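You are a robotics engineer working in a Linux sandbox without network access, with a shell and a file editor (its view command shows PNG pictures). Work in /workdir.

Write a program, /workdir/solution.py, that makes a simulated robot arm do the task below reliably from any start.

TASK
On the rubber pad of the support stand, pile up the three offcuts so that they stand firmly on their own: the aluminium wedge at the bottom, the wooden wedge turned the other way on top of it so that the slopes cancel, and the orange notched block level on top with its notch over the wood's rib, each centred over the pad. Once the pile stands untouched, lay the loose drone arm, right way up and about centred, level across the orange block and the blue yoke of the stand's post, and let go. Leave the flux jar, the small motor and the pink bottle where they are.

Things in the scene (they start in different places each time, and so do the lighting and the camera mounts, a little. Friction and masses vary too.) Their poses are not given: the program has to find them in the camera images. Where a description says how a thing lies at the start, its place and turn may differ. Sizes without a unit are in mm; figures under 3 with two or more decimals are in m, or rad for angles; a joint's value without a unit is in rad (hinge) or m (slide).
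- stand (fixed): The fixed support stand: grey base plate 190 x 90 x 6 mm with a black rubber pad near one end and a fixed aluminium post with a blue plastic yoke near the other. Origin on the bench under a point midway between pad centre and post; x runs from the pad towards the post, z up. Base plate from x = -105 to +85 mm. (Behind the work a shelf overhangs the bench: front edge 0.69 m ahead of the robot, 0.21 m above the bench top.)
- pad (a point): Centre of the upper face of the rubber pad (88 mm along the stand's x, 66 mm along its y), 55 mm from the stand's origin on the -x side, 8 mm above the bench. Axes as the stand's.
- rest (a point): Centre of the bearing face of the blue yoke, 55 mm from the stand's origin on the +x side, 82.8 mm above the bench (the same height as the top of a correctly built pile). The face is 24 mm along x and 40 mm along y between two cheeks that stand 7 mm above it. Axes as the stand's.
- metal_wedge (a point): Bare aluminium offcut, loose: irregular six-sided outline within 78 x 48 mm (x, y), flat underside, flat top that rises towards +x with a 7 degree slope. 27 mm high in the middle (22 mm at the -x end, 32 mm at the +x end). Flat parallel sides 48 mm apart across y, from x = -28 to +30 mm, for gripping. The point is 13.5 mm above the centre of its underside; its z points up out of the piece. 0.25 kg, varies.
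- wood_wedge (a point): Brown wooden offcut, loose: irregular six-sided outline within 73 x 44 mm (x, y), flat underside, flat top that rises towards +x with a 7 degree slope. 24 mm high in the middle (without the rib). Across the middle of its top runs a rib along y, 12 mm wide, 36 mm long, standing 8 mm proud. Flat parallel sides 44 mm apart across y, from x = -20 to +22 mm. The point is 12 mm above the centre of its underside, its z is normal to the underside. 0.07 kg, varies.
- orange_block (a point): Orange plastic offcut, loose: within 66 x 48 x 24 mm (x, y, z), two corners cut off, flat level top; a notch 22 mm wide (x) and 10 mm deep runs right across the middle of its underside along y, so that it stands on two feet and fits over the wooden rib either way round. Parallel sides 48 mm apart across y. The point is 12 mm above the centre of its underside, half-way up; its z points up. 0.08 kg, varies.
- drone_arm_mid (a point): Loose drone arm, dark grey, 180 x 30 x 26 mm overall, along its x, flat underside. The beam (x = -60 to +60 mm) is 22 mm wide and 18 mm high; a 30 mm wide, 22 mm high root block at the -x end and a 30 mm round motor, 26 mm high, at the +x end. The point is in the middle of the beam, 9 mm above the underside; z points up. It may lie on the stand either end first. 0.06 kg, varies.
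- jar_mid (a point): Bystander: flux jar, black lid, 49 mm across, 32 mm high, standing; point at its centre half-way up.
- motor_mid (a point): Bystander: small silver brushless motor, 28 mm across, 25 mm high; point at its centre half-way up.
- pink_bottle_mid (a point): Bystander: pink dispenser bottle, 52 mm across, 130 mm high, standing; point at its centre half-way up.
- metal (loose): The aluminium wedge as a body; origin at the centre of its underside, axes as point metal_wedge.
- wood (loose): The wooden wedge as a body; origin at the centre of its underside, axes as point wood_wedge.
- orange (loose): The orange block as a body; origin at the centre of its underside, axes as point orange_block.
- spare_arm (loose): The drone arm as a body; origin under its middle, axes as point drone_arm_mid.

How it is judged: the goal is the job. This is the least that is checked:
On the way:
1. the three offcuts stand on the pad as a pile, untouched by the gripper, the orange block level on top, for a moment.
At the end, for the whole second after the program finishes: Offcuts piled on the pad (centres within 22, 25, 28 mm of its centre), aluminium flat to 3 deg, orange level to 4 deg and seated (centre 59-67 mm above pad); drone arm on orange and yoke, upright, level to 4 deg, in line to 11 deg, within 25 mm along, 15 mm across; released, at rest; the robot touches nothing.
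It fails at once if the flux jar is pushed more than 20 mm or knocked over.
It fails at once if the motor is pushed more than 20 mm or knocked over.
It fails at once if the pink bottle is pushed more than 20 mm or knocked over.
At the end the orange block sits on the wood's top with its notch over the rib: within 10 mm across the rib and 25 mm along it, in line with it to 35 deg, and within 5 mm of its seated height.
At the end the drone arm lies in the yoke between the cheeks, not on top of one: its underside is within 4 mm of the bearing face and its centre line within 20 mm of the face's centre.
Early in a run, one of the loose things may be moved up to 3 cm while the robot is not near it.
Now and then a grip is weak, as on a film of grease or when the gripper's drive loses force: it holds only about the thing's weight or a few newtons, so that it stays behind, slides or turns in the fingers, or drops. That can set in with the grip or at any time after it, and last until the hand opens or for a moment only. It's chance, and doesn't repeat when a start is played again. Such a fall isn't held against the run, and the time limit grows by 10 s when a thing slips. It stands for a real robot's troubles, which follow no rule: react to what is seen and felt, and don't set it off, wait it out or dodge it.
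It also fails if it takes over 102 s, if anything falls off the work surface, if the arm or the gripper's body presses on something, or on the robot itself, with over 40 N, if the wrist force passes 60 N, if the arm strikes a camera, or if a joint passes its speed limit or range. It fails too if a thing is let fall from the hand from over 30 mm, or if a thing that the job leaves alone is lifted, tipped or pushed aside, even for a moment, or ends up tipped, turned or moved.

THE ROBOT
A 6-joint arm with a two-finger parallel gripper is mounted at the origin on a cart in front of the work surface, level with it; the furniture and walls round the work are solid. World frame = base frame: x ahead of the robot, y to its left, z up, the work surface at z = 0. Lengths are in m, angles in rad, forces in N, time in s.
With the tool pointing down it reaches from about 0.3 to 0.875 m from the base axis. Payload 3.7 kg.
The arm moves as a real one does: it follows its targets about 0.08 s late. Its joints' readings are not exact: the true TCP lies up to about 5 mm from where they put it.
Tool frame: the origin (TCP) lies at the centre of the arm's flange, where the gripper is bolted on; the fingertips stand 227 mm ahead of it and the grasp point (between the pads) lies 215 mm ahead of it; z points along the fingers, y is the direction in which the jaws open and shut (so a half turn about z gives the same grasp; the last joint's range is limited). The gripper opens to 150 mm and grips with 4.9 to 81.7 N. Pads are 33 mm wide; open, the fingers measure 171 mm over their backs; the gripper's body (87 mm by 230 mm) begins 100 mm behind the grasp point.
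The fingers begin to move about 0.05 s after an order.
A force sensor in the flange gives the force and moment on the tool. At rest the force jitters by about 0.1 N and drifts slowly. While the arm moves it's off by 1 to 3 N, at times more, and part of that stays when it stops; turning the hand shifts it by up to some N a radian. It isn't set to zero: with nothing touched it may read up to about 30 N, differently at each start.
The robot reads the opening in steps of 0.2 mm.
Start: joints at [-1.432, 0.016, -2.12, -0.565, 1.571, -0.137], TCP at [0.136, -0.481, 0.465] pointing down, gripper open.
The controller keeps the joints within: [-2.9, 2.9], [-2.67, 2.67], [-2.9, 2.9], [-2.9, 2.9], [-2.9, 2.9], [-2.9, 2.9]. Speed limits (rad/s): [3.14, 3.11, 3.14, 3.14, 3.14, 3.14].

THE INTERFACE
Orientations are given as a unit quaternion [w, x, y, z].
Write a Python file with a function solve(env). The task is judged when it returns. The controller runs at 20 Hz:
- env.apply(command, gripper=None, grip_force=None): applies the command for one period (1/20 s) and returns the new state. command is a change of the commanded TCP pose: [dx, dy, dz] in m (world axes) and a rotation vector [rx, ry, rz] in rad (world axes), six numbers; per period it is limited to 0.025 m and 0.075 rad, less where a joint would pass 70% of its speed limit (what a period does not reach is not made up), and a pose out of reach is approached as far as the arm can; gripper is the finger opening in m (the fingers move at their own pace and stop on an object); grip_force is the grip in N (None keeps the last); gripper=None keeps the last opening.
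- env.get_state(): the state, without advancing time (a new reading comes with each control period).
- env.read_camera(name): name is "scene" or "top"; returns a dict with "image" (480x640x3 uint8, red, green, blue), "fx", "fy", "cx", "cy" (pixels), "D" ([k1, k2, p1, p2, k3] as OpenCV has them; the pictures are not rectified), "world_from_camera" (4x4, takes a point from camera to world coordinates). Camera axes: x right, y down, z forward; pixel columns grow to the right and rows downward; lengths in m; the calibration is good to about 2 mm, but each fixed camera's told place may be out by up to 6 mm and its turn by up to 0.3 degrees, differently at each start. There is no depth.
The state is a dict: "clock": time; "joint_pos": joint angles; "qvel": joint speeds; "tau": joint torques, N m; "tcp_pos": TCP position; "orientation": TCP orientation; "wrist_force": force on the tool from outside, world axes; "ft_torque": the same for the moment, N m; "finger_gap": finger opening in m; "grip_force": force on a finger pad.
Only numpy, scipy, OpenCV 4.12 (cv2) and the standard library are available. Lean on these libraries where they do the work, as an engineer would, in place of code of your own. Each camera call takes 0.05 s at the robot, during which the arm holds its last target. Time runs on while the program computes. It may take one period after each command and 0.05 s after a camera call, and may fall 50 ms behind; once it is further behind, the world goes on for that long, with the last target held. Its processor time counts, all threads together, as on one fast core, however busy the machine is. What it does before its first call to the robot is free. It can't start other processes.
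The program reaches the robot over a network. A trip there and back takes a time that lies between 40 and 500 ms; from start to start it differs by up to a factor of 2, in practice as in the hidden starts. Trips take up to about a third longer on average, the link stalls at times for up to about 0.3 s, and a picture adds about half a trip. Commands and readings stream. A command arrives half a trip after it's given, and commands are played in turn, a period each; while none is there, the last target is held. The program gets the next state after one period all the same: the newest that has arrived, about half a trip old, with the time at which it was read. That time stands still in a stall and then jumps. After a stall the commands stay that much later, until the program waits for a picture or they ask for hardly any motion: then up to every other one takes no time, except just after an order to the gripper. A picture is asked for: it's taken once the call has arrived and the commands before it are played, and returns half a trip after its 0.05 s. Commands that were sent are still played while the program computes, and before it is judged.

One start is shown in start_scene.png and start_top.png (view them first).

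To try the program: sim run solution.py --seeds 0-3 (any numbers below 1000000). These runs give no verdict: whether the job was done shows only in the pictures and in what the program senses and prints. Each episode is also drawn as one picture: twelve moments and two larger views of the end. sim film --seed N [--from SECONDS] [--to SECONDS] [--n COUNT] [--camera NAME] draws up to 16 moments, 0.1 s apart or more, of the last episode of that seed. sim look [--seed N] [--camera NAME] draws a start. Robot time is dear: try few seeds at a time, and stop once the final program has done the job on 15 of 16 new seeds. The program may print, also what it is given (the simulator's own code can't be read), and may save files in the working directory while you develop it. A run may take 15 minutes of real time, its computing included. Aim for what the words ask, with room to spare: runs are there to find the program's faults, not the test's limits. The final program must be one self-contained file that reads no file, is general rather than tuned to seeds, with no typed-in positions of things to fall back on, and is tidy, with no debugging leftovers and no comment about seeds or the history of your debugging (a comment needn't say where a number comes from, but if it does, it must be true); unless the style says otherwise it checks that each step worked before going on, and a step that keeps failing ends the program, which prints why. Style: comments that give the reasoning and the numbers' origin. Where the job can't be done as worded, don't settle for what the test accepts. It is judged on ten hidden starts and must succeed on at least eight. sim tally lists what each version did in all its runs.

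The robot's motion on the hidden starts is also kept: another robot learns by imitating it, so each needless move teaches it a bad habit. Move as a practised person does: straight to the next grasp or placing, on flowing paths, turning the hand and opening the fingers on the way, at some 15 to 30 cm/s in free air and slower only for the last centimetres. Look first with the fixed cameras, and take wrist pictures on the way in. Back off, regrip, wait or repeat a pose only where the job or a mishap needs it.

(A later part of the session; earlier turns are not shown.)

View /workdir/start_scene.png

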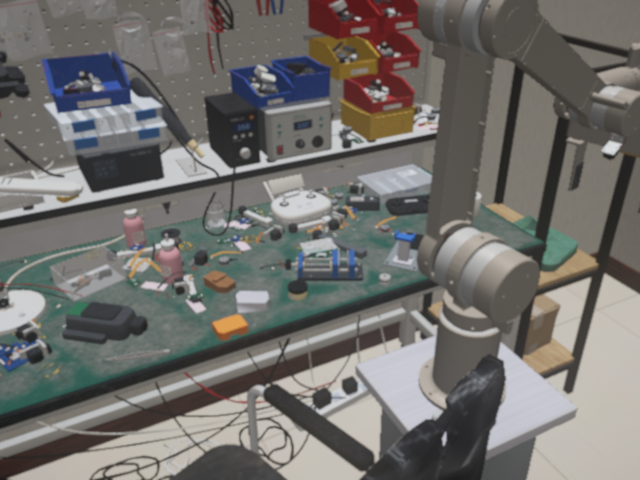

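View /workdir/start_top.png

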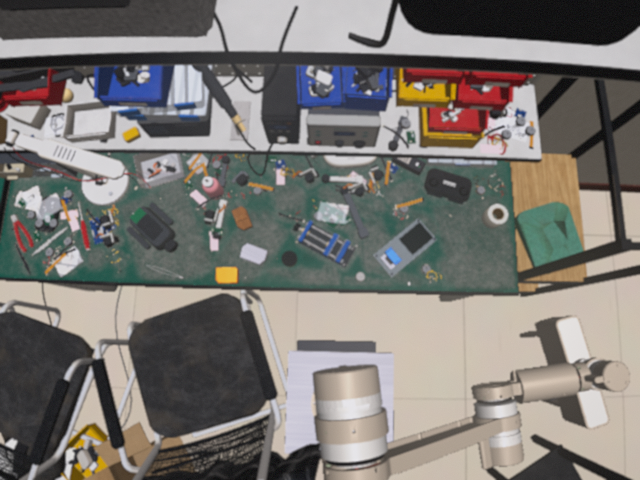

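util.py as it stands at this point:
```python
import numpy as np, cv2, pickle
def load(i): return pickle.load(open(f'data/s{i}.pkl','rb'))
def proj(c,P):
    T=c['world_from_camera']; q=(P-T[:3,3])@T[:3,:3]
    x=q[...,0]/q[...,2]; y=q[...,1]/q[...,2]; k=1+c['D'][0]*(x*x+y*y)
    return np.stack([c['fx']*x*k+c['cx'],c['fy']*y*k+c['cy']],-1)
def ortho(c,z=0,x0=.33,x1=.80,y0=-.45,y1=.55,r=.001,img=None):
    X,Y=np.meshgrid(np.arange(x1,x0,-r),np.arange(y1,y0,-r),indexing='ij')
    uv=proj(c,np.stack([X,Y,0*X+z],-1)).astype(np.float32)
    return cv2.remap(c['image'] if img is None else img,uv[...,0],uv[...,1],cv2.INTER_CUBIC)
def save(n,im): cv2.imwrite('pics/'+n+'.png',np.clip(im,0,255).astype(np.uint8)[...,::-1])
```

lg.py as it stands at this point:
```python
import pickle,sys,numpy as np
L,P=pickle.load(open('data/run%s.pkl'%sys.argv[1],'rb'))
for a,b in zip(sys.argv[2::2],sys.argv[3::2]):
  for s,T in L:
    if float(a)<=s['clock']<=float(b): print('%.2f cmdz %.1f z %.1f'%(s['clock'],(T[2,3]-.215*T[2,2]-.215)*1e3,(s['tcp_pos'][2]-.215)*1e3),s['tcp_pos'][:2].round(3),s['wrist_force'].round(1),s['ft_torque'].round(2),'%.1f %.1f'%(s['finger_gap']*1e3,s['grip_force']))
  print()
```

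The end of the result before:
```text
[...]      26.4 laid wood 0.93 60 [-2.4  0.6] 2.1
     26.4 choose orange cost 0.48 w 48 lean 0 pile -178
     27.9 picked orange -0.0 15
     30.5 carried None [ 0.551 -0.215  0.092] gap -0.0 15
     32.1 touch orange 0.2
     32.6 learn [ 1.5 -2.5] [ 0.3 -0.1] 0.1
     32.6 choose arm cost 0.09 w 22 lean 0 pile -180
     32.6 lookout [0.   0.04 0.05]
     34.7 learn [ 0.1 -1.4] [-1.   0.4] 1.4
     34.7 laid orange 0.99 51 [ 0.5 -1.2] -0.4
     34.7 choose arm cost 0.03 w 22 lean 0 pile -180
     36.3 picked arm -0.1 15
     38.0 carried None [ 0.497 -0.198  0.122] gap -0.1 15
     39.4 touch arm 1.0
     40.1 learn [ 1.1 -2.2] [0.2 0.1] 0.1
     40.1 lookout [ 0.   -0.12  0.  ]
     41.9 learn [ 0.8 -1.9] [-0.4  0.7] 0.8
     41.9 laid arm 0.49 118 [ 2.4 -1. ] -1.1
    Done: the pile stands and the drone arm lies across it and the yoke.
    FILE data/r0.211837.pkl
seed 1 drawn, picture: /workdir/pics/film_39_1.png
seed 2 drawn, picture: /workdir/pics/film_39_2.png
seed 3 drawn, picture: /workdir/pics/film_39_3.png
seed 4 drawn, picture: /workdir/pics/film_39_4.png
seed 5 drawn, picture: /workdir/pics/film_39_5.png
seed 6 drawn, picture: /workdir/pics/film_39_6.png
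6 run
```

```bash
cd /workdir; cat > pv.py <<'E'
import sys
from util import *
# pv.py seed:idx ...
o=[]
for a in sys.argv[1:]:
    s,i=a.split(':');L,P=pickle.load(open(f'data/run{s}.pkl','rb'));n,k,c=P[int(i)]
    im=ortho(c,.02,.32,.72,-.45,.51,.001)[:400,:960] if n=='top' else cv2.resize(c['image'][205:330,150:450],(960,400),interpolation=cv2.INTER_CUBIC)
    im=im.copy();cv2.putText(im,'%s %.1f'%(a,L[k-1][0]['clock'] if k else 0),(5,20),0,.7,(255,255,0),2);o.append(im)
if len(o)%2:o.append(0*o[0])
save('z',np.vstack([np.hstack(o[i:i+2]) for i in range(0,len(o),2)]))
E
python3 pv.py 1:0 1:1 1:3 1:2 4:1 4:7 5:0 5:-1 3:-1 3:-2; python3 lg.py 5 9.3 10.7 19.9 22.5; python3 lg.py 4 22.2 23.2 25.9 26.9; sim film --seed 1 --from 3 --to 6.6 --n 8 --camera top
```

View /workdir/pics/z.png

```text
9.45 cmdz 18.0 z 18.6 [0.512 0.327] [ 0.3 -8.3 -1.4] [-0.45 -0.02  0.26] 76.6 15.0
9.50 cmdz 18.0 z 18.6 [0.512 0.327] [ 0.6 -8.2 -1. ] [-0.46 -0.12  0.26] 76.6 15.0
9.56 cmdz 18.2 z 18.6 [0.512 0.327] [ 0.6 -8.  -0.7] [-0.44 -0.11  0.24] 76.6 15.0
9.61 cmdz 19.0 z 18.6 [0.512 0.327] [ 0.6 -7.8 -0.6] [-0.44 -0.1   0.26] 76.6 15.0
9.66 cmdz 21.1 z 18.6 [0.512 0.327] [ 0.4 -8.1  0.1] [-0.45 -0.03  0.26] 76.6 9.5
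9.72 cmdz 24.9 z 18.6 [0.512 0.327] [ 0.5 -8.  -0.2] [-0.48 -0.04  0.26] 76.6 7.7
9.76 cmdz 30.7 z 18.6 [0.512 0.327] [ 0.4 -8.1  0.6] [-0.48 -0.04  0.26] 76.6 7.5
9.82 cmdz 38.4 z 18.6 [0.512 0.327] [ 0.3 -8.2  0.3] [-0.51 -0.03  0.27] 76.6 7.5
9.85 cmdz 47.9 z 18.6 [0.512 0.327] [ 0.4 -8.2  0.6] [-0.5  -0.04  0.26] 76.6 7.5
9.88 cmdz 58.2 z 18.6 [0.512 0.327] [ 0.7 -7.6 -0.8] [-0.43 -0.14  0.25] 76.6 7.5
9.95 cmdz 68.2 z 19.4 [0.511 0.327] [ 0.6 -7.6 -2.2] [-0.38 -0.11  0.24] 76.6 7.5
10.02 cmdz 76.8 z 23.0 [0.511 0.327] [ 0.8 -8.5 -2.5] [-0.58 -0.14  0.26] 76.6 7.5
10.06 cmdz 83.6 z 27.4 [0.511 0.327] [ 0.7 -8.4 -2.6] [-0.5  -0.1   0.27] 76.6 7.5
10.10 cmdz 88.8 z 33.4 [0.511 0.326] [  2.7 -11.9  -1.3] [-1.29 -0.5   0.26] 71.0 0.9
10.16 cmdz 90.1 z 44.1 [0.511 0.325] [-0.3 -6.3 -2.2] [-0.38 -0.05  0.23] 50.4 0.0
10.20 cmdz 91.3 z 53.0 [0.511 0.322] [ 0.2 -5.8 -1.3] [-0.33 -0.04  0.25] 35.6 0.0
10.27 cmdz 92.6 z 67.5 [0.511 0.314] [-0.1 -6.6 -1.7] [-0.35 -0.06  0.27] 12.7 0.0
10.30 cmdz 93.5 z 74.2 [0.511 0.308] [-0.1 -6.2 -1.3] [-0.36 -0.07  0.25] 6.2 0.0
10.36 cmdz 94.4 z 83.8 [0.511 0.295] [-0.3 -6.4 -0.2] [-0.41 -0.05  0.23] 1.8 0.0
10.40 cmdz 95.3 z 88.8 [0.512 0.285] [-0.9 -8.9  0.1] [-0.64 -0.01  0.22] 0.7 0.0
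10.45 cmdz 95.3 z 92.2 [0.512 0.277] [-0.8 -7.6  0.1] [-0.57  0.    0.2 ] 0.5 0.0
10.51 cmdz 95.3 z 93.4 [0.512 0.27 ] [-0.3 -7.  -0.8] [-0.45 -0.04  0.2 ] 0.5 0.0
10.56 cmdz 95.4 z 93.4 [0.512 0.266] [-0.4 -7.6 -0.7] [-0.48 -0.01  0.24] 0.5 0.0
10.61 cmdz 95.7 z 93.4 [0.512 0.262] [-0.4 -6.7 -1.3] [-0.43 -0.01  0.24] 0.5 0.0
10.67 cmdz 96.3 z 93.7 [0.512 0.257] [ 0.2 -6.6 -1.2] [-0.46 -0.05  0.19] 0.5 0.0
10.70 cmdz 97.3 z 94.0 [0.512 0.254] [-0.4 -8.5 -0.9] [-0.57 -0.04  0.2 ] 0.7 0.0

19.93 cmdz 26.8 z 29.3 [ 0.519 -0.183] [ 0.7 -4.8  1. ] [-0.16  0.29 -0.22] 76.5 15.0
19.94 cmdz 26.6 z 29.2 [ 0.519 -0.183] [ 0.6 -5.1  0.8] [-0.21  0.31 -0.22] 76.5 15.0
19.99 cmdz 26.4 z 28.7 [ 0.519 -0.183] [ 0.7 -5.4  0.9] [-0.25  0.25 -0.21] 76.5 15.0
20.05 cmdz 26.2 z 28.1 [ 0.519 -0.183] [ 0.7 -5.2  0.7] [-0.27  0.17 -0.24] 76.5 15.0
20.12 cmdz 26.0 z 27.5 [ 0.519 -0.183] [ 1.4 -5.1  0.6] [-0.33  0.01 -0.23] 76.5 15.0
20.16 cmdz 25.8 z 27.3 [ 0.519 -0.183] [ 1.6 -5.3  0.6] [-0.34 -0.01 -0.2 ] 76.5 15.0
20.22 cmdz 25.6 z 27.0 [ 0.519 -0.183] [ 1.8 -5.   0.8] [-0.35 -0.01 -0.22] 76.5 15.0
20.26 cmdz 25.4 z 26.9 [ 0.519 -0.183] [ 1.5 -5.3  0.8] [-0.35 -0.01 -0.22] 76.5 15.0
20.32 cmdz 25.2 z 26.6 [ 0.519 -0.183] [ 1.7 -5.3  0.8] [-0.34 -0.01 -0.25] 76.5 15.0
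20.37 cmdz 25.0 z 26.4 [ 0.519 -0.183] [ 1.8 -5.4  0.6] [-0.39 -0.09 -0.24] 76.5 15.0
20.42 cmdz 24.8 z 26.2 [ 0.519 -0.183] [ 2.  -5.9  0.5] [-0.43 -0.15 -0.22] 76.5 15.0
20.48 cmdz 24.6 z 25.9 [ 0.519 -0.183] [ 2.5 -5.5  0.8] [-0.42 -0.2  -0.24] 76.5 15.0
20.52 cmdz 24.4 z 25.8 [ 0.519 -0.183] [ 3.1 -5.2  0.5] [-0.4  -0.27 -0.23] 76.5 15.0
20.57 cmdz 24.2 z 25.6 [ 0.519 -0.183] [ 3.3 -5.8  1. ] [-0.43 -0.31 -0.24] 76.5 15.0
20.61 cmdz 24.0 z 25.4 [ 0.519 -0.183] [ 3.5 -5.6  0.7] [-0.48 -0.35 -0.26] 76.5 15.0
20.65 cmdz 23.8 z 25.2 [ 0.519 -0.183] [ 3.7 -6.2  0.7] [-0.5  -0.39 -0.26] 76.5 15.0
20.72 cmdz 23.6 z 24.9 [ 0.519 -0.183] [ 3.6 -6.5  1. ] [-0.52 -0.46 -0.25] 76.5 15.0
20.77 cmdz 23.4 z 24.7 [ 0.519 -0.184] [ 4.  -6.4  0.9] [-0.54 -0.49 -0.23] 76.5 15.0
20.81 cmdz 23.2 z 24.6 [ 0.519 -0.184] [ 3.8 -6.4  0.8] [-0.55 -0.51 -0.25] 76.5 15.0
20.87 cmdz 23.0 z 24.4 [ 0.519 -0.184] [ 4.2 -6.5  0.9] [-0.58 -0.58 -0.26] 76.6 15.0
20.91 cmdz 22.8 z 24.2 [ 0.519 -0.184] [ 4.  -6.8  1.3] [-0.57 -0.57 -0.26] 76.6 15.0
20.96 cmdz 22.6 z 24.0 [ 0.519 -0.183] [ 4.  -6.7  1.2] [-0.58 -0.58 -0.25] 76.6 15.0
21.01 cmdz 22.4 z 23.7 [ 0.518 -0.183] [ 4.1 -6.8  0.9] [-0.58 -0.58 -0.25] 76.6 15.0
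21.07 cmdz 22.2 z 23.4 [ 0.518 -0.183] [ 4.5 -6.5  1.2] [-0.56 -0.58 -0.26] 76.6 15.0
21.12 cmdz 22.0 z 23.2 [ 0.518 -0.183] [ 4.3 -6.5  0.9] [-0.57 -0.59 -0.26] 76.6 15.0
21.18 cmdz 21.8 z 22.9 [ 0.518 -0.183] [ 4.7 -6.8  1.4] [-0.57 -0.61 -0.27] 76.6 15.0
21.22 cmdz 21.6 z 22.8 [ 0.518 -0.183] [ 4.9 -7.1  1.1] [-0.59 -0.6  -0.26] 76.6 15.0
21.27 cmdz 21.4 z 22.6 [ 0.518 -0.183] [ 4.9 -6.6  1.3] [-0.57 -0.61 -0.27] 76.6 15.0
21.32 cmdz 21.2 z 22.3 [ 0.518 -0.183] [ 5.  -6.6  0.9] [-0.56 -0.62 -0.25] 76.6 15.0
21.37 cmdz 21.0 z 22.1 [ 0.518 -0.183] [ 4.8 -6.4  1.4] [-0.56 -0.61 -0.27] 76.6 15.0
21.42 cmdz 20.8 z 21.9 [ 0.518 -0.183] [ 4.6 -6.3  1. ] [-0.55 -0.6  -0.24] 76.6 15.0
21.47 cmdz 20.6 z 21.7 [ 0.518 -0.183] [ 4.8 -6.2  1. ] [-0.55 -0.63 -0.27] 76.6 15.0
21.50 cmdz 20.4 z 21.6 [ 0.518 -0.183] [ 4.8 -6.2  1.2] [-0.55 -0.64 -0.23] 76.6 15.0
21.57 cmdz 20.2 z 21.3 [ 0.518 -0.183] [ 4.7 -6.4  1.1] [-0.56 -0.6  -0.27] 76.6 15.0
21.62 cmdz 20.0 z 21.1 [ 0.518 -0.183] [ 4.8 -6.6  1. ] [-0.56 -0.62 -0.27] 76.6 15.0
21.65 cmdz 19.8 z 21.0 [ 0.518 -0.183] [ 4.7 -6.4  0.9] [-0.56 -0.59 -0.25] 76.6 15.0
21.72 cmdz 19.6 z 20.7 [ 0.518 -0.183] [ 4.8 -6.4  0.9] [-0.56 -0.61 -0.26] 76.6 15.0
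21.77 cmdz 19.4 z 20.5 [ 0.518 -0.183] [ 4.7 -6.4  1. ] [-0.54 -0.6  -0.25] 76.6 15.0
21.82 cmdz 19.2 z 20.3 [ 0.518 -0.183] [ 4.7 -6.3  0.8] [-0.54 -0.6  -0.25] 76.6 15.0
21.87 cmdz 19.0 z 20.1 [ 0.518 -0.183] [ 5.  -6.1  0.4] [-0.54 -0.59 -0.24] 76.6 15.0
21.91 cmdz 18.8 z 19.9 [ 0.518 -0.183] [ 4.5 -6.1  0.7] [-0.52 -0.56 -0.22] 76.6 15.0
21.95 cmdz 18.6 z 19.8 [ 0.518 -0.183] [ 4.8 -6.4  0.5] [-0.55 -0.58 -0.25] 76.6 15.0
21.99 cmdz 18.4 z 19.6 [ 0.518 -0.183] [ 4.5 -6.2  0.9] [-0.52 -0.55 -0.24] 76.6 15.0
22.05 cmdz 18.2 z 19.4 [ 0.518 -0.183] [ 5.  -6.2  0.8] [-0.54 -0.56 -0.24] 76.6 15.0
22.10 cmdz 18.0 z 19.2 [ 0.518 -0.183] [ 4.9 -6.2  0.6] [-0.54 -0.55 -0.25] 76.6 15.0
22.16 cmdz 18.0 z 18.9 [ 0.518 -0.183] [ 4.6 -5.9  0.5] [-0.48 -0.53 -0.24] 76.6 15.0
22.22 cmdz 18.0 z 18.7 [ 0.518 -0.183] [ 4.6 -6.   0.4] [-0.52 -0.51 -0.25] 76.6 15.0
22.27 cmdz 18.0 z 18.5 [ 0.518 -0.183] [ 4.5 -5.7  0.6] [-0.5  -0.52 -0.22] 76.6 15.0
22.32 cmdz 18.0 z 18.4 [ 0.518 -0.183] [ 0.7 -4.   8. ] [ 0.01  0.67 -0.22] 76.6 18.6
22.36 cmdz 18.4 z 18.4 [ 0.518 -0.183] [ 1.4 -4.4  7.1] [-0.08  0.52 -0.21] 76.6 19.0
22.42 cmdz 18.4 z 18.4 [ 0.518 -0.183] [ 1.9 -4.7  6.4] [-0.12  0.43 -0.2 ] 76.6 18.8

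22.23 cmdz 18.0 z 18.6 [0.476 0.455] [-5.3  0.6 -0.9] [-0.    0.22  0.05] 75.4 0.2
22.27 cmdz 18.0 z 18.6 [0.476 0.455] [-4.7  0.8 -1.6] [0.05 0.15 0.03] 71.3 15.0
22.33 cmdz 18.0 z 18.6 [0.476 0.455] [-4.8  0.6 -1.4] [0.02 0.14 0.06] 71.3 15.0
22.39 cmdz 18.2 z 18.6 [0.476 0.455] [-4.8  0.6 -1.2] [0.   0.13 0.03] 71.3 15.0
22.44 cmdz 19.0 z 18.6 [0.476 0.455] [-5.2  0.4  0. ] [-0.09  0.25  0.05] 71.3 15.0
22.49 cmdz 21.1 z 18.6 [0.476 0.455] [-5.4  0.1  1.2] [-0.14  0.33  0.05] 71.3 15.0
22.52 cmdz 24.9 z 18.6 [0.476 0.455] [-5.4  0.1  0.8] [-0.15  0.32  0.05] 71.3 15.0
22.57 cmdz 30.7 z 18.6 [0.476 0.455] [-5.4  0.1  1.1] [-0.15  0.34  0.05] 71.3 15.0
22.63 cmdz 38.4 z 18.7 [0.476 0.455] [-4.9  0.8 -2.3] [0.03 0.13 0.05] 71.3 15.0
22.69 cmdz 47.5 z 20.1 [0.476 0.455] [-4.8  0.4 -3.7] [-0.02  0.17  0.05] 71.3 15.0
22.74 cmdz 57.1 z 23.5 [0.476 0.455] [-5.8  0.3 -3.6] [-0.02  0.17  0.07] 71.3 15.0
22.79 cmdz 65.9 z 29.4 [0.476 0.455] [-6.1  1.1 -3.5] [0.01 0.18 0.05] 71.3 15.0
22.84 cmdz 73.2 z 37.7 [0.476 0.454] [-6.1  1.  -3.8] [0.07 0.21 0.06] 71.3 15.0
22.89 cmdz 78.9 z 47.5 [0.476 0.452] [-5.4  1.  -2.5] [0.14 0.19 0.05] 71.3 15.0
22.93 cmdz 83.5 z 56.1 [0.477 0.448] [-5.9  1.3 -2.9] [0.15 0.22 0.05] 71.3 15.0
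22.98 cmdz 87.1 z 65.9 [0.479 0.44 ] [-6.4  1.  -2.1] [0.13 0.22 0.06] 71.3 15.0
23.03 cmdz 90.1 z 74.2 [0.481 0.43 ] [-5.3  1.8 -1. ] [0.1  0.2  0.03] 71.3 15.0
23.08 cmdz 92.5 z 80.6 [0.484 0.418] [-6.6  0.8 -1.3] [0.02 0.18 0.06] 71.3 15.0
23.12 cmdz 94.4 z 84.7 [0.486 0.407] [-6.   1.7 -2.5] [0.02 0.19 0.05] 71.3 15.0
23.19 cmdz 96.0 z 89.1 [0.489 0.389] [-5.6  0.5 -2.6] [-0.03  0.17  0.05] 71.3 15.0

25.94 cmdz 61.3 z 73.7 [ 0.476 -0.316] [-1.1 -0.1 -1.8] [ 0.13  0.18 -0.02] 71.2 15.0
25.98 cmdz 59.5 z 70.4 [ 0.476 -0.318] [-1.6  0.1 -1.5] [ 0.11  0.17 -0.03] 71.2 15.0
25.98 cmdz 58.1 z 70.4 [ 0.476 -0.318] [-1.6  0.1 -1.5] [ 0.11  0.17 -0.03] 71.2 15.0
26.08 cmdz 57.2 z 63.6 [ 0.476 -0.319] [-1.   0.2 -1.8] [ 0.15  0.12 -0.01] 71.2 15.0
26.12 cmdz 56.7 z 62.0 [ 0.476 -0.319] [-1.2  0.4 -1.3] [ 0.16  0.15 -0.01] 71.2 15.0
26.18 cmdz 56.5 z 59.7 [ 0.476 -0.319] [-1.2  3.   2.4] [0.74 0.2  0.04] 71.2 15.0
26.24 cmdz 56.5 z 58.8 [ 0.477 -0.319] [-1.6  2.9  2.4] [0.66 0.23 0.  ] 71.2 15.0
26.29 cmdz 56.0 z 58.2 [ 0.477 -0.319] [-1.4  2.9  2. ] [0.71 0.13 0.01] 71.2 15.0
26.33 cmdz 55.5 z 57.7 [ 0.477 -0.319] [-1.7  2.9  2. ] [0.69 0.05 0.03] 71.2 15.0
26.39 cmdz 55.0 z 57.4 [ 0.477 -0.32 ] [-1.5  3.1  2.1] [0.69 0.01 0.04] 71.2 15.0
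26.43 cmdz 54.5 z 57.3 [ 0.477 -0.32 ] [-1.6  3.4  2.6] [0.73 0.05 0.05] 71.2 15.0
26.48 cmdz 54.0 z 57.2 [ 0.477 -0.32 ] [-1.8  3.3  2.5] [0.7  0.05 0.04] 71.2 15.0
26.54 cmdz 53.5 z 56.7 [ 0.477 -0.32 ] [-1.3  2.9  2.9] [ 0.64 -0.09  0.05] 71.2 15.0
26.57 cmdz 53.0 z 56.4 [ 0.477 -0.32 ] [-0.5  2.7  3.4] [ 0.62 -0.17  0.07] 71.2 15.0
26.63 cmdz 52.5 z 55.7 [ 0.477 -0.32 ] [-1.7  6.1  7. ] [ 1.31 -0.06  0.11] 71.2 15.0
26.68 cmdz 55.8 z 55.4 [ 0.477 -0.32 ] [-7.5  8.7 13.7] [1.94 1.27 0.08] 71.2 15.0
26.74 cmdz 55.8 z 55.1 [ 0.477 -0.32 ] [-8.4  9.  15. ] [2.04 1.49 0.02] 71.2 15.1

picture: /workdir/pics/part_0_1.png
```

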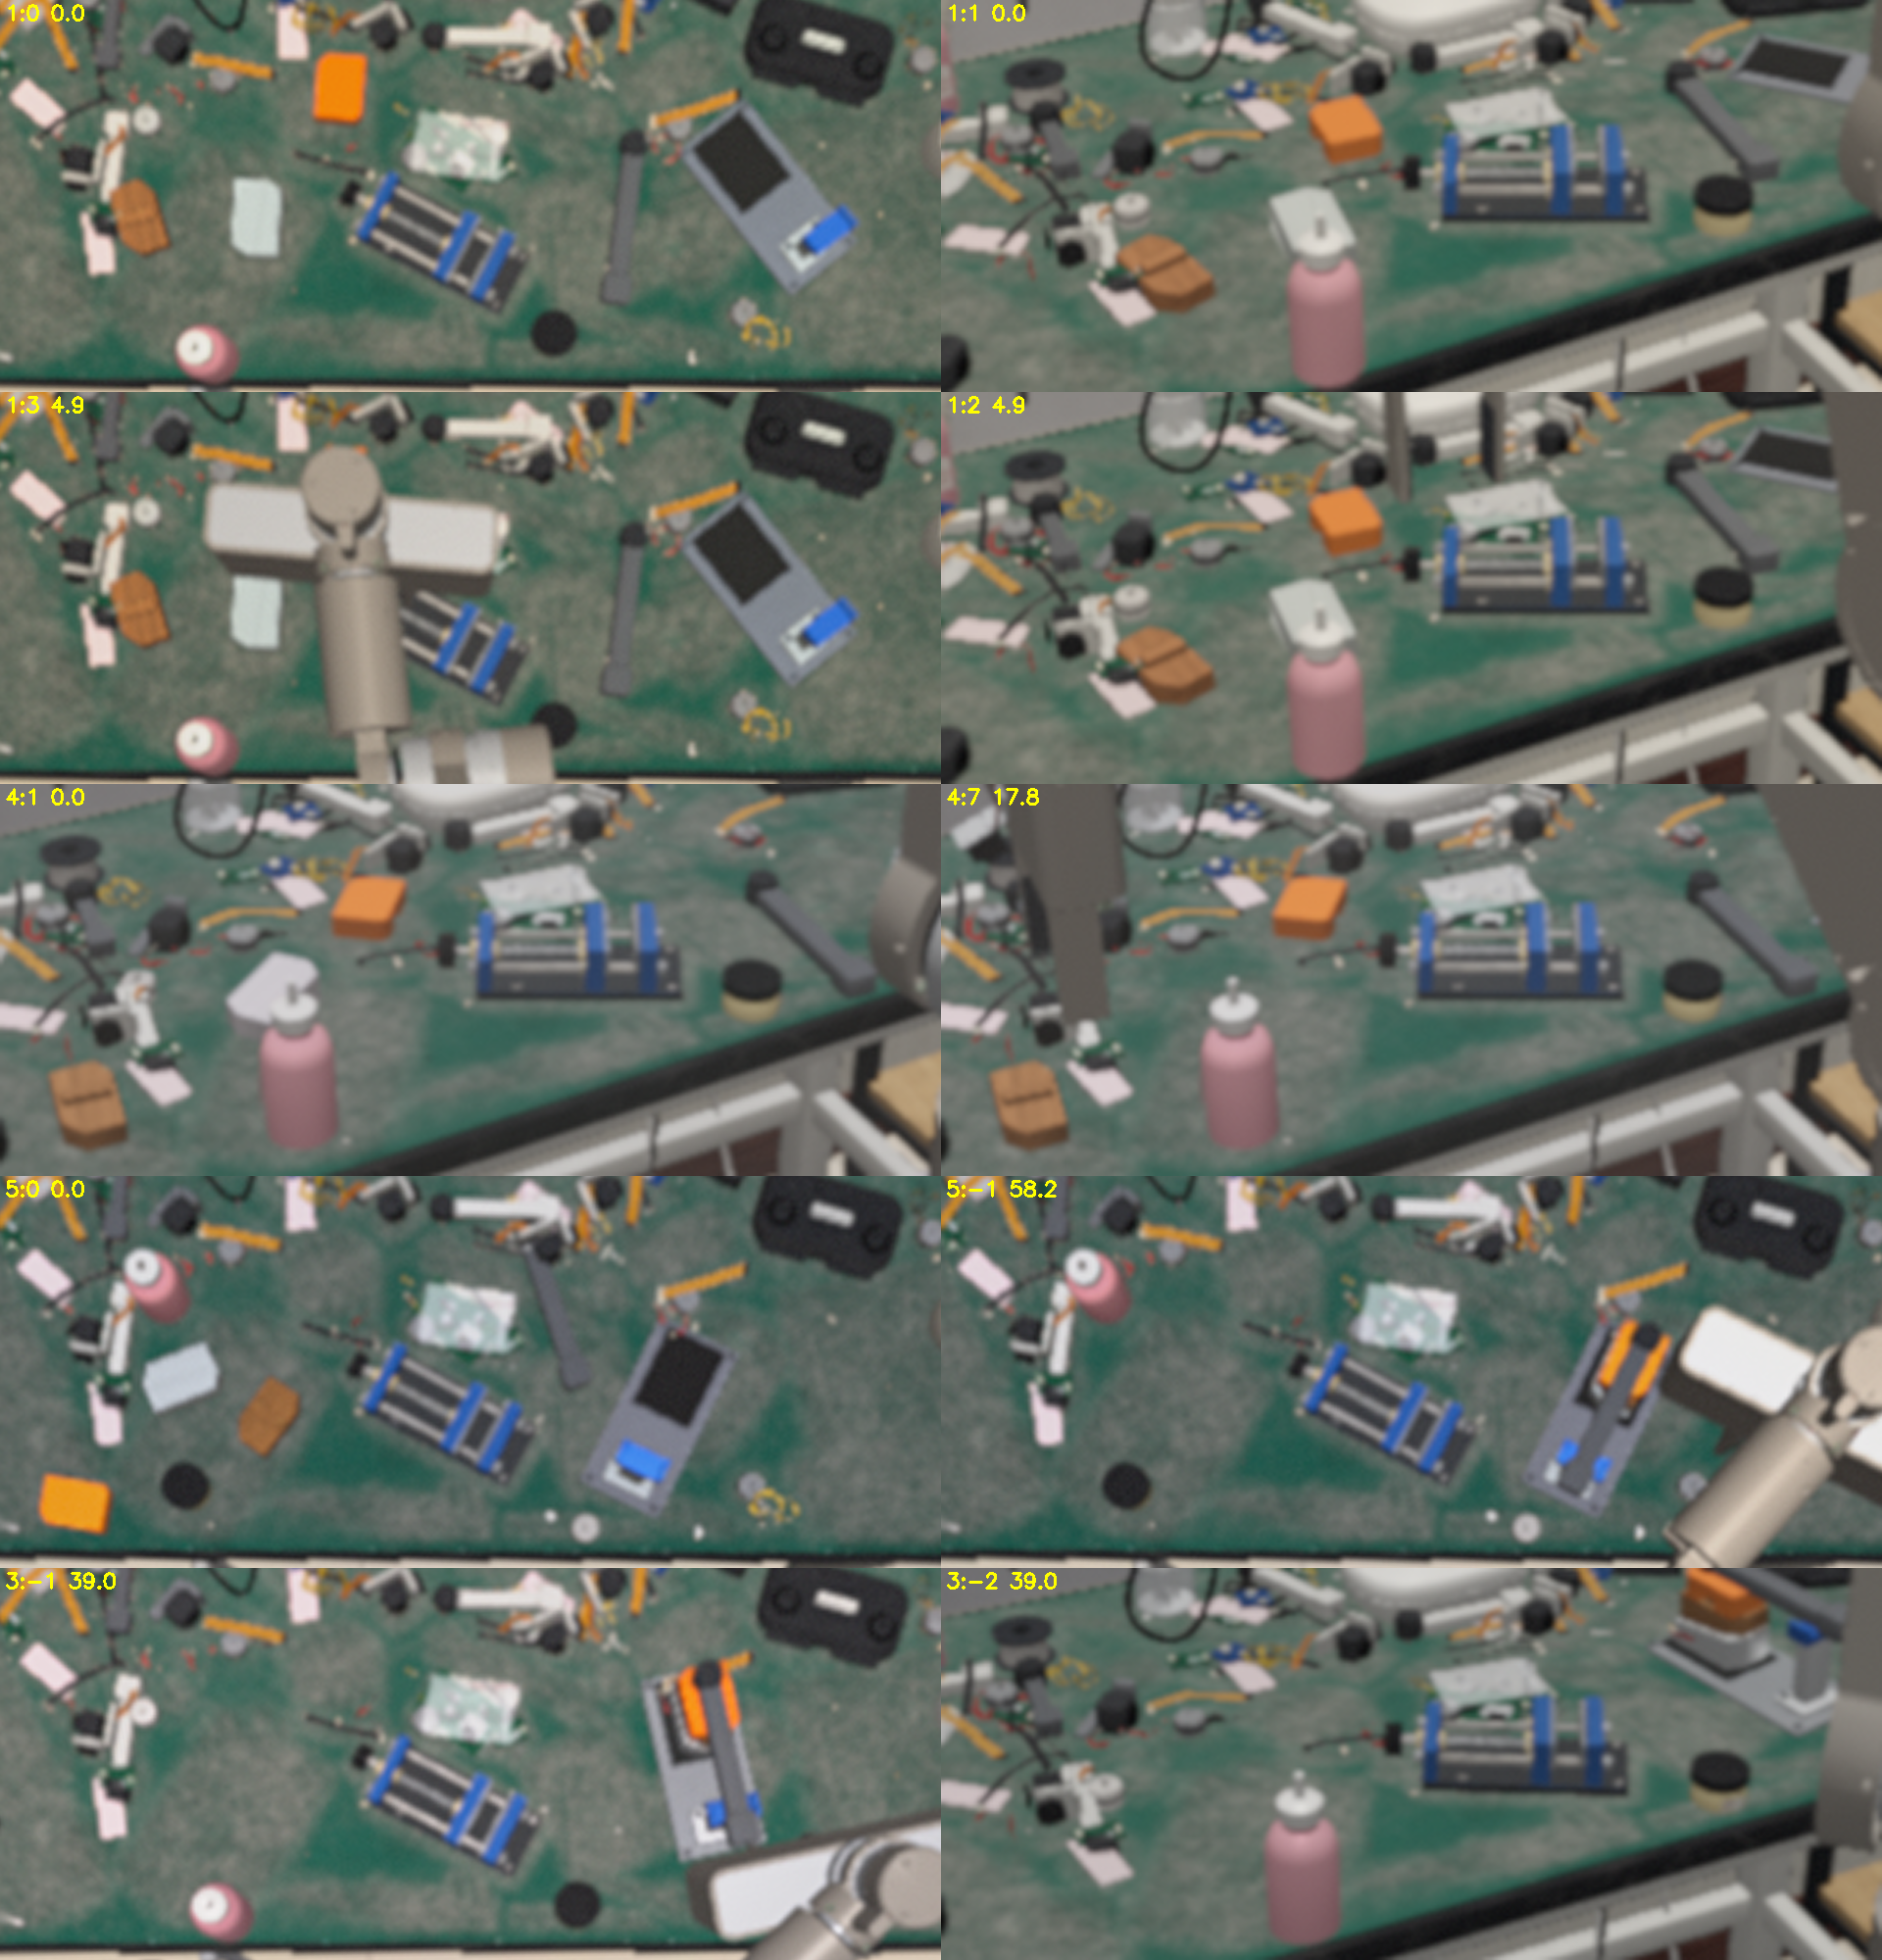

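View /workdir/pics/part_0_1.png

```bash
cd /workdir; export OMP_NUM_THREADS=1 OPENBLAS_NUM_THREADS=1; cat > t5.py <<'E'
from dev import *
from util import load,save
r=[]
for s in range(30):
    v=View(load(s)['top'][0]);st=search(v,'stand')[1];sc,T0=search(v,'arm',taken=[transform(st,corners_of(SHAPE['stand']))])
    T=fit(v,SHAPE['arm'],[T0])[0][0];print(s,'%.2f'%sc,round(yaw_of(T)/DEG),((inv(T0)@T)[:2,3]*1e3).round(),end=' | ')
    X,Y=np.meshgrid(np.arange(-130,130,.7),-np.arange(-40,40,.7));im=cv2.remap(v.image,v.project(transform(T,np.dstack([X,Y,0*X+20])*MM)).astype(np.float32),None,2)*1.4
    im[::3,57]=255;im[::3,314]=255;im[57,::6]=255;r.append(im)
save('z',np.vstack([np.hstack(r[i:i+5]) for i in range(0,30,5)]))
E
python3 t5.py
```

View /workdir/pics/z.png

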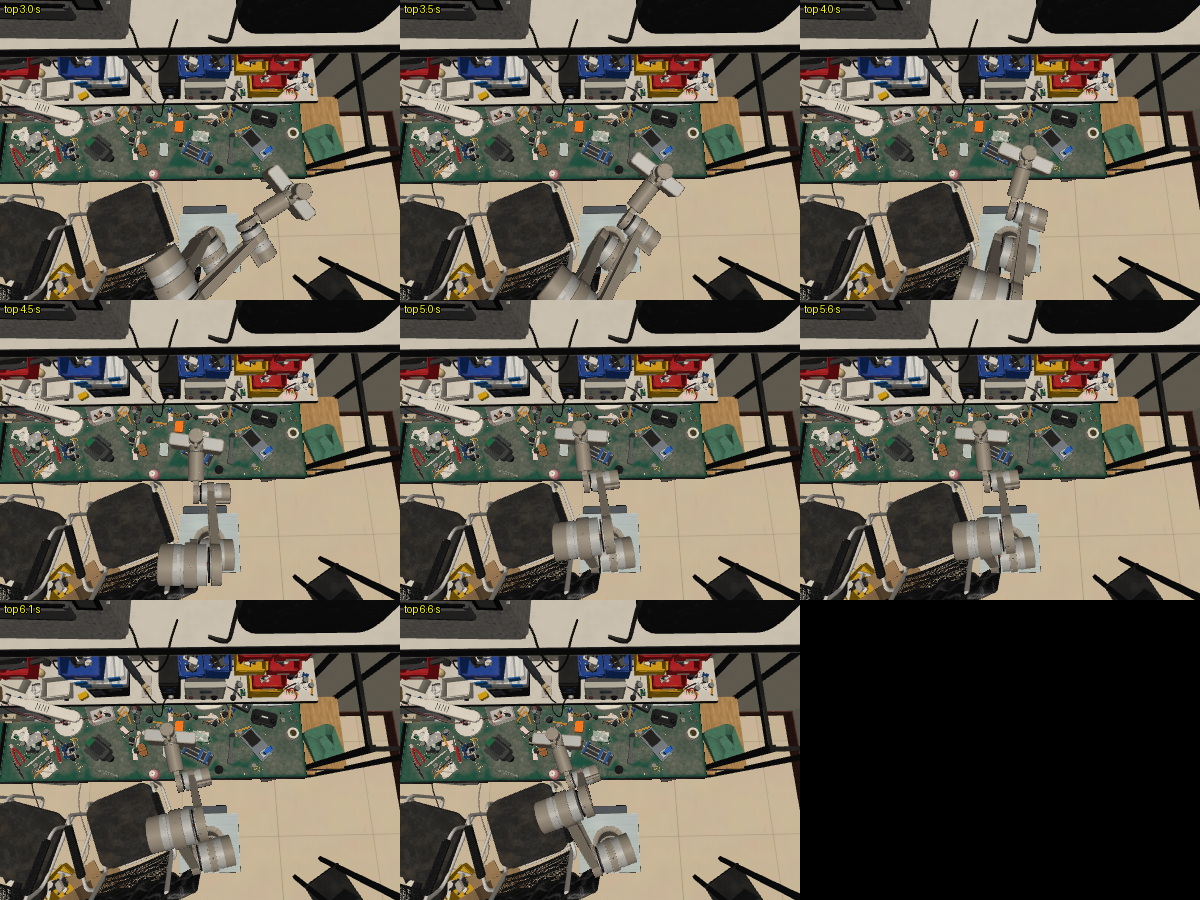

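```text
0 0.70 -23 [2. 4.] | 1 0.81 -6 [ 1. -2.] | 2 0.81 -1 [-1.  0.] | 3 0.50 34 [ 2. -1.] | 4 0.76 -4 [-1. -2.] | 5 0.68 12 [-1. -3.] | 6 0.76 -9 [ 4. -1.] | 7 0.90 7 [ 1. -1.] | 8 0.85 -1 [ 2. -1.] | 9 0.79 -5 [ 1. -1.] | 10 0.79 25 [2. 1.] | 11 0.73 5 [ 1. -0.] | 12 0.85 10 [ 0. -1.] | 13 0.75 -10 [-0. -1.] | 14 0.80 14 [ 7. -1.] | 15 0.76 5 [ 2. -1.] | 16 0.85 6 [-0. -2.] | 17 0.69 7 [-5. -1.] | 18 0.77 -5 [1. 2.] | 19 0.88 -15 [4. 0.] | 20 0.76 -8 [ 2. -4.] | 21 0.72 -9 [ 3. -2.] | 22 0.79 -10 [ 2. -1.] | 23 0.69 -20 [5. 3.] | 24 0.79 -17 [ 2. -2.] | 25 0.59 -28 [3. 1.] | 26 0.82 6 [-0. -2.] | 27 0.84 10 [ 4. -1.] | 28 0.84 -21 [2. 1.] | 29 0.83 -13 [ 3. -1.] |
```

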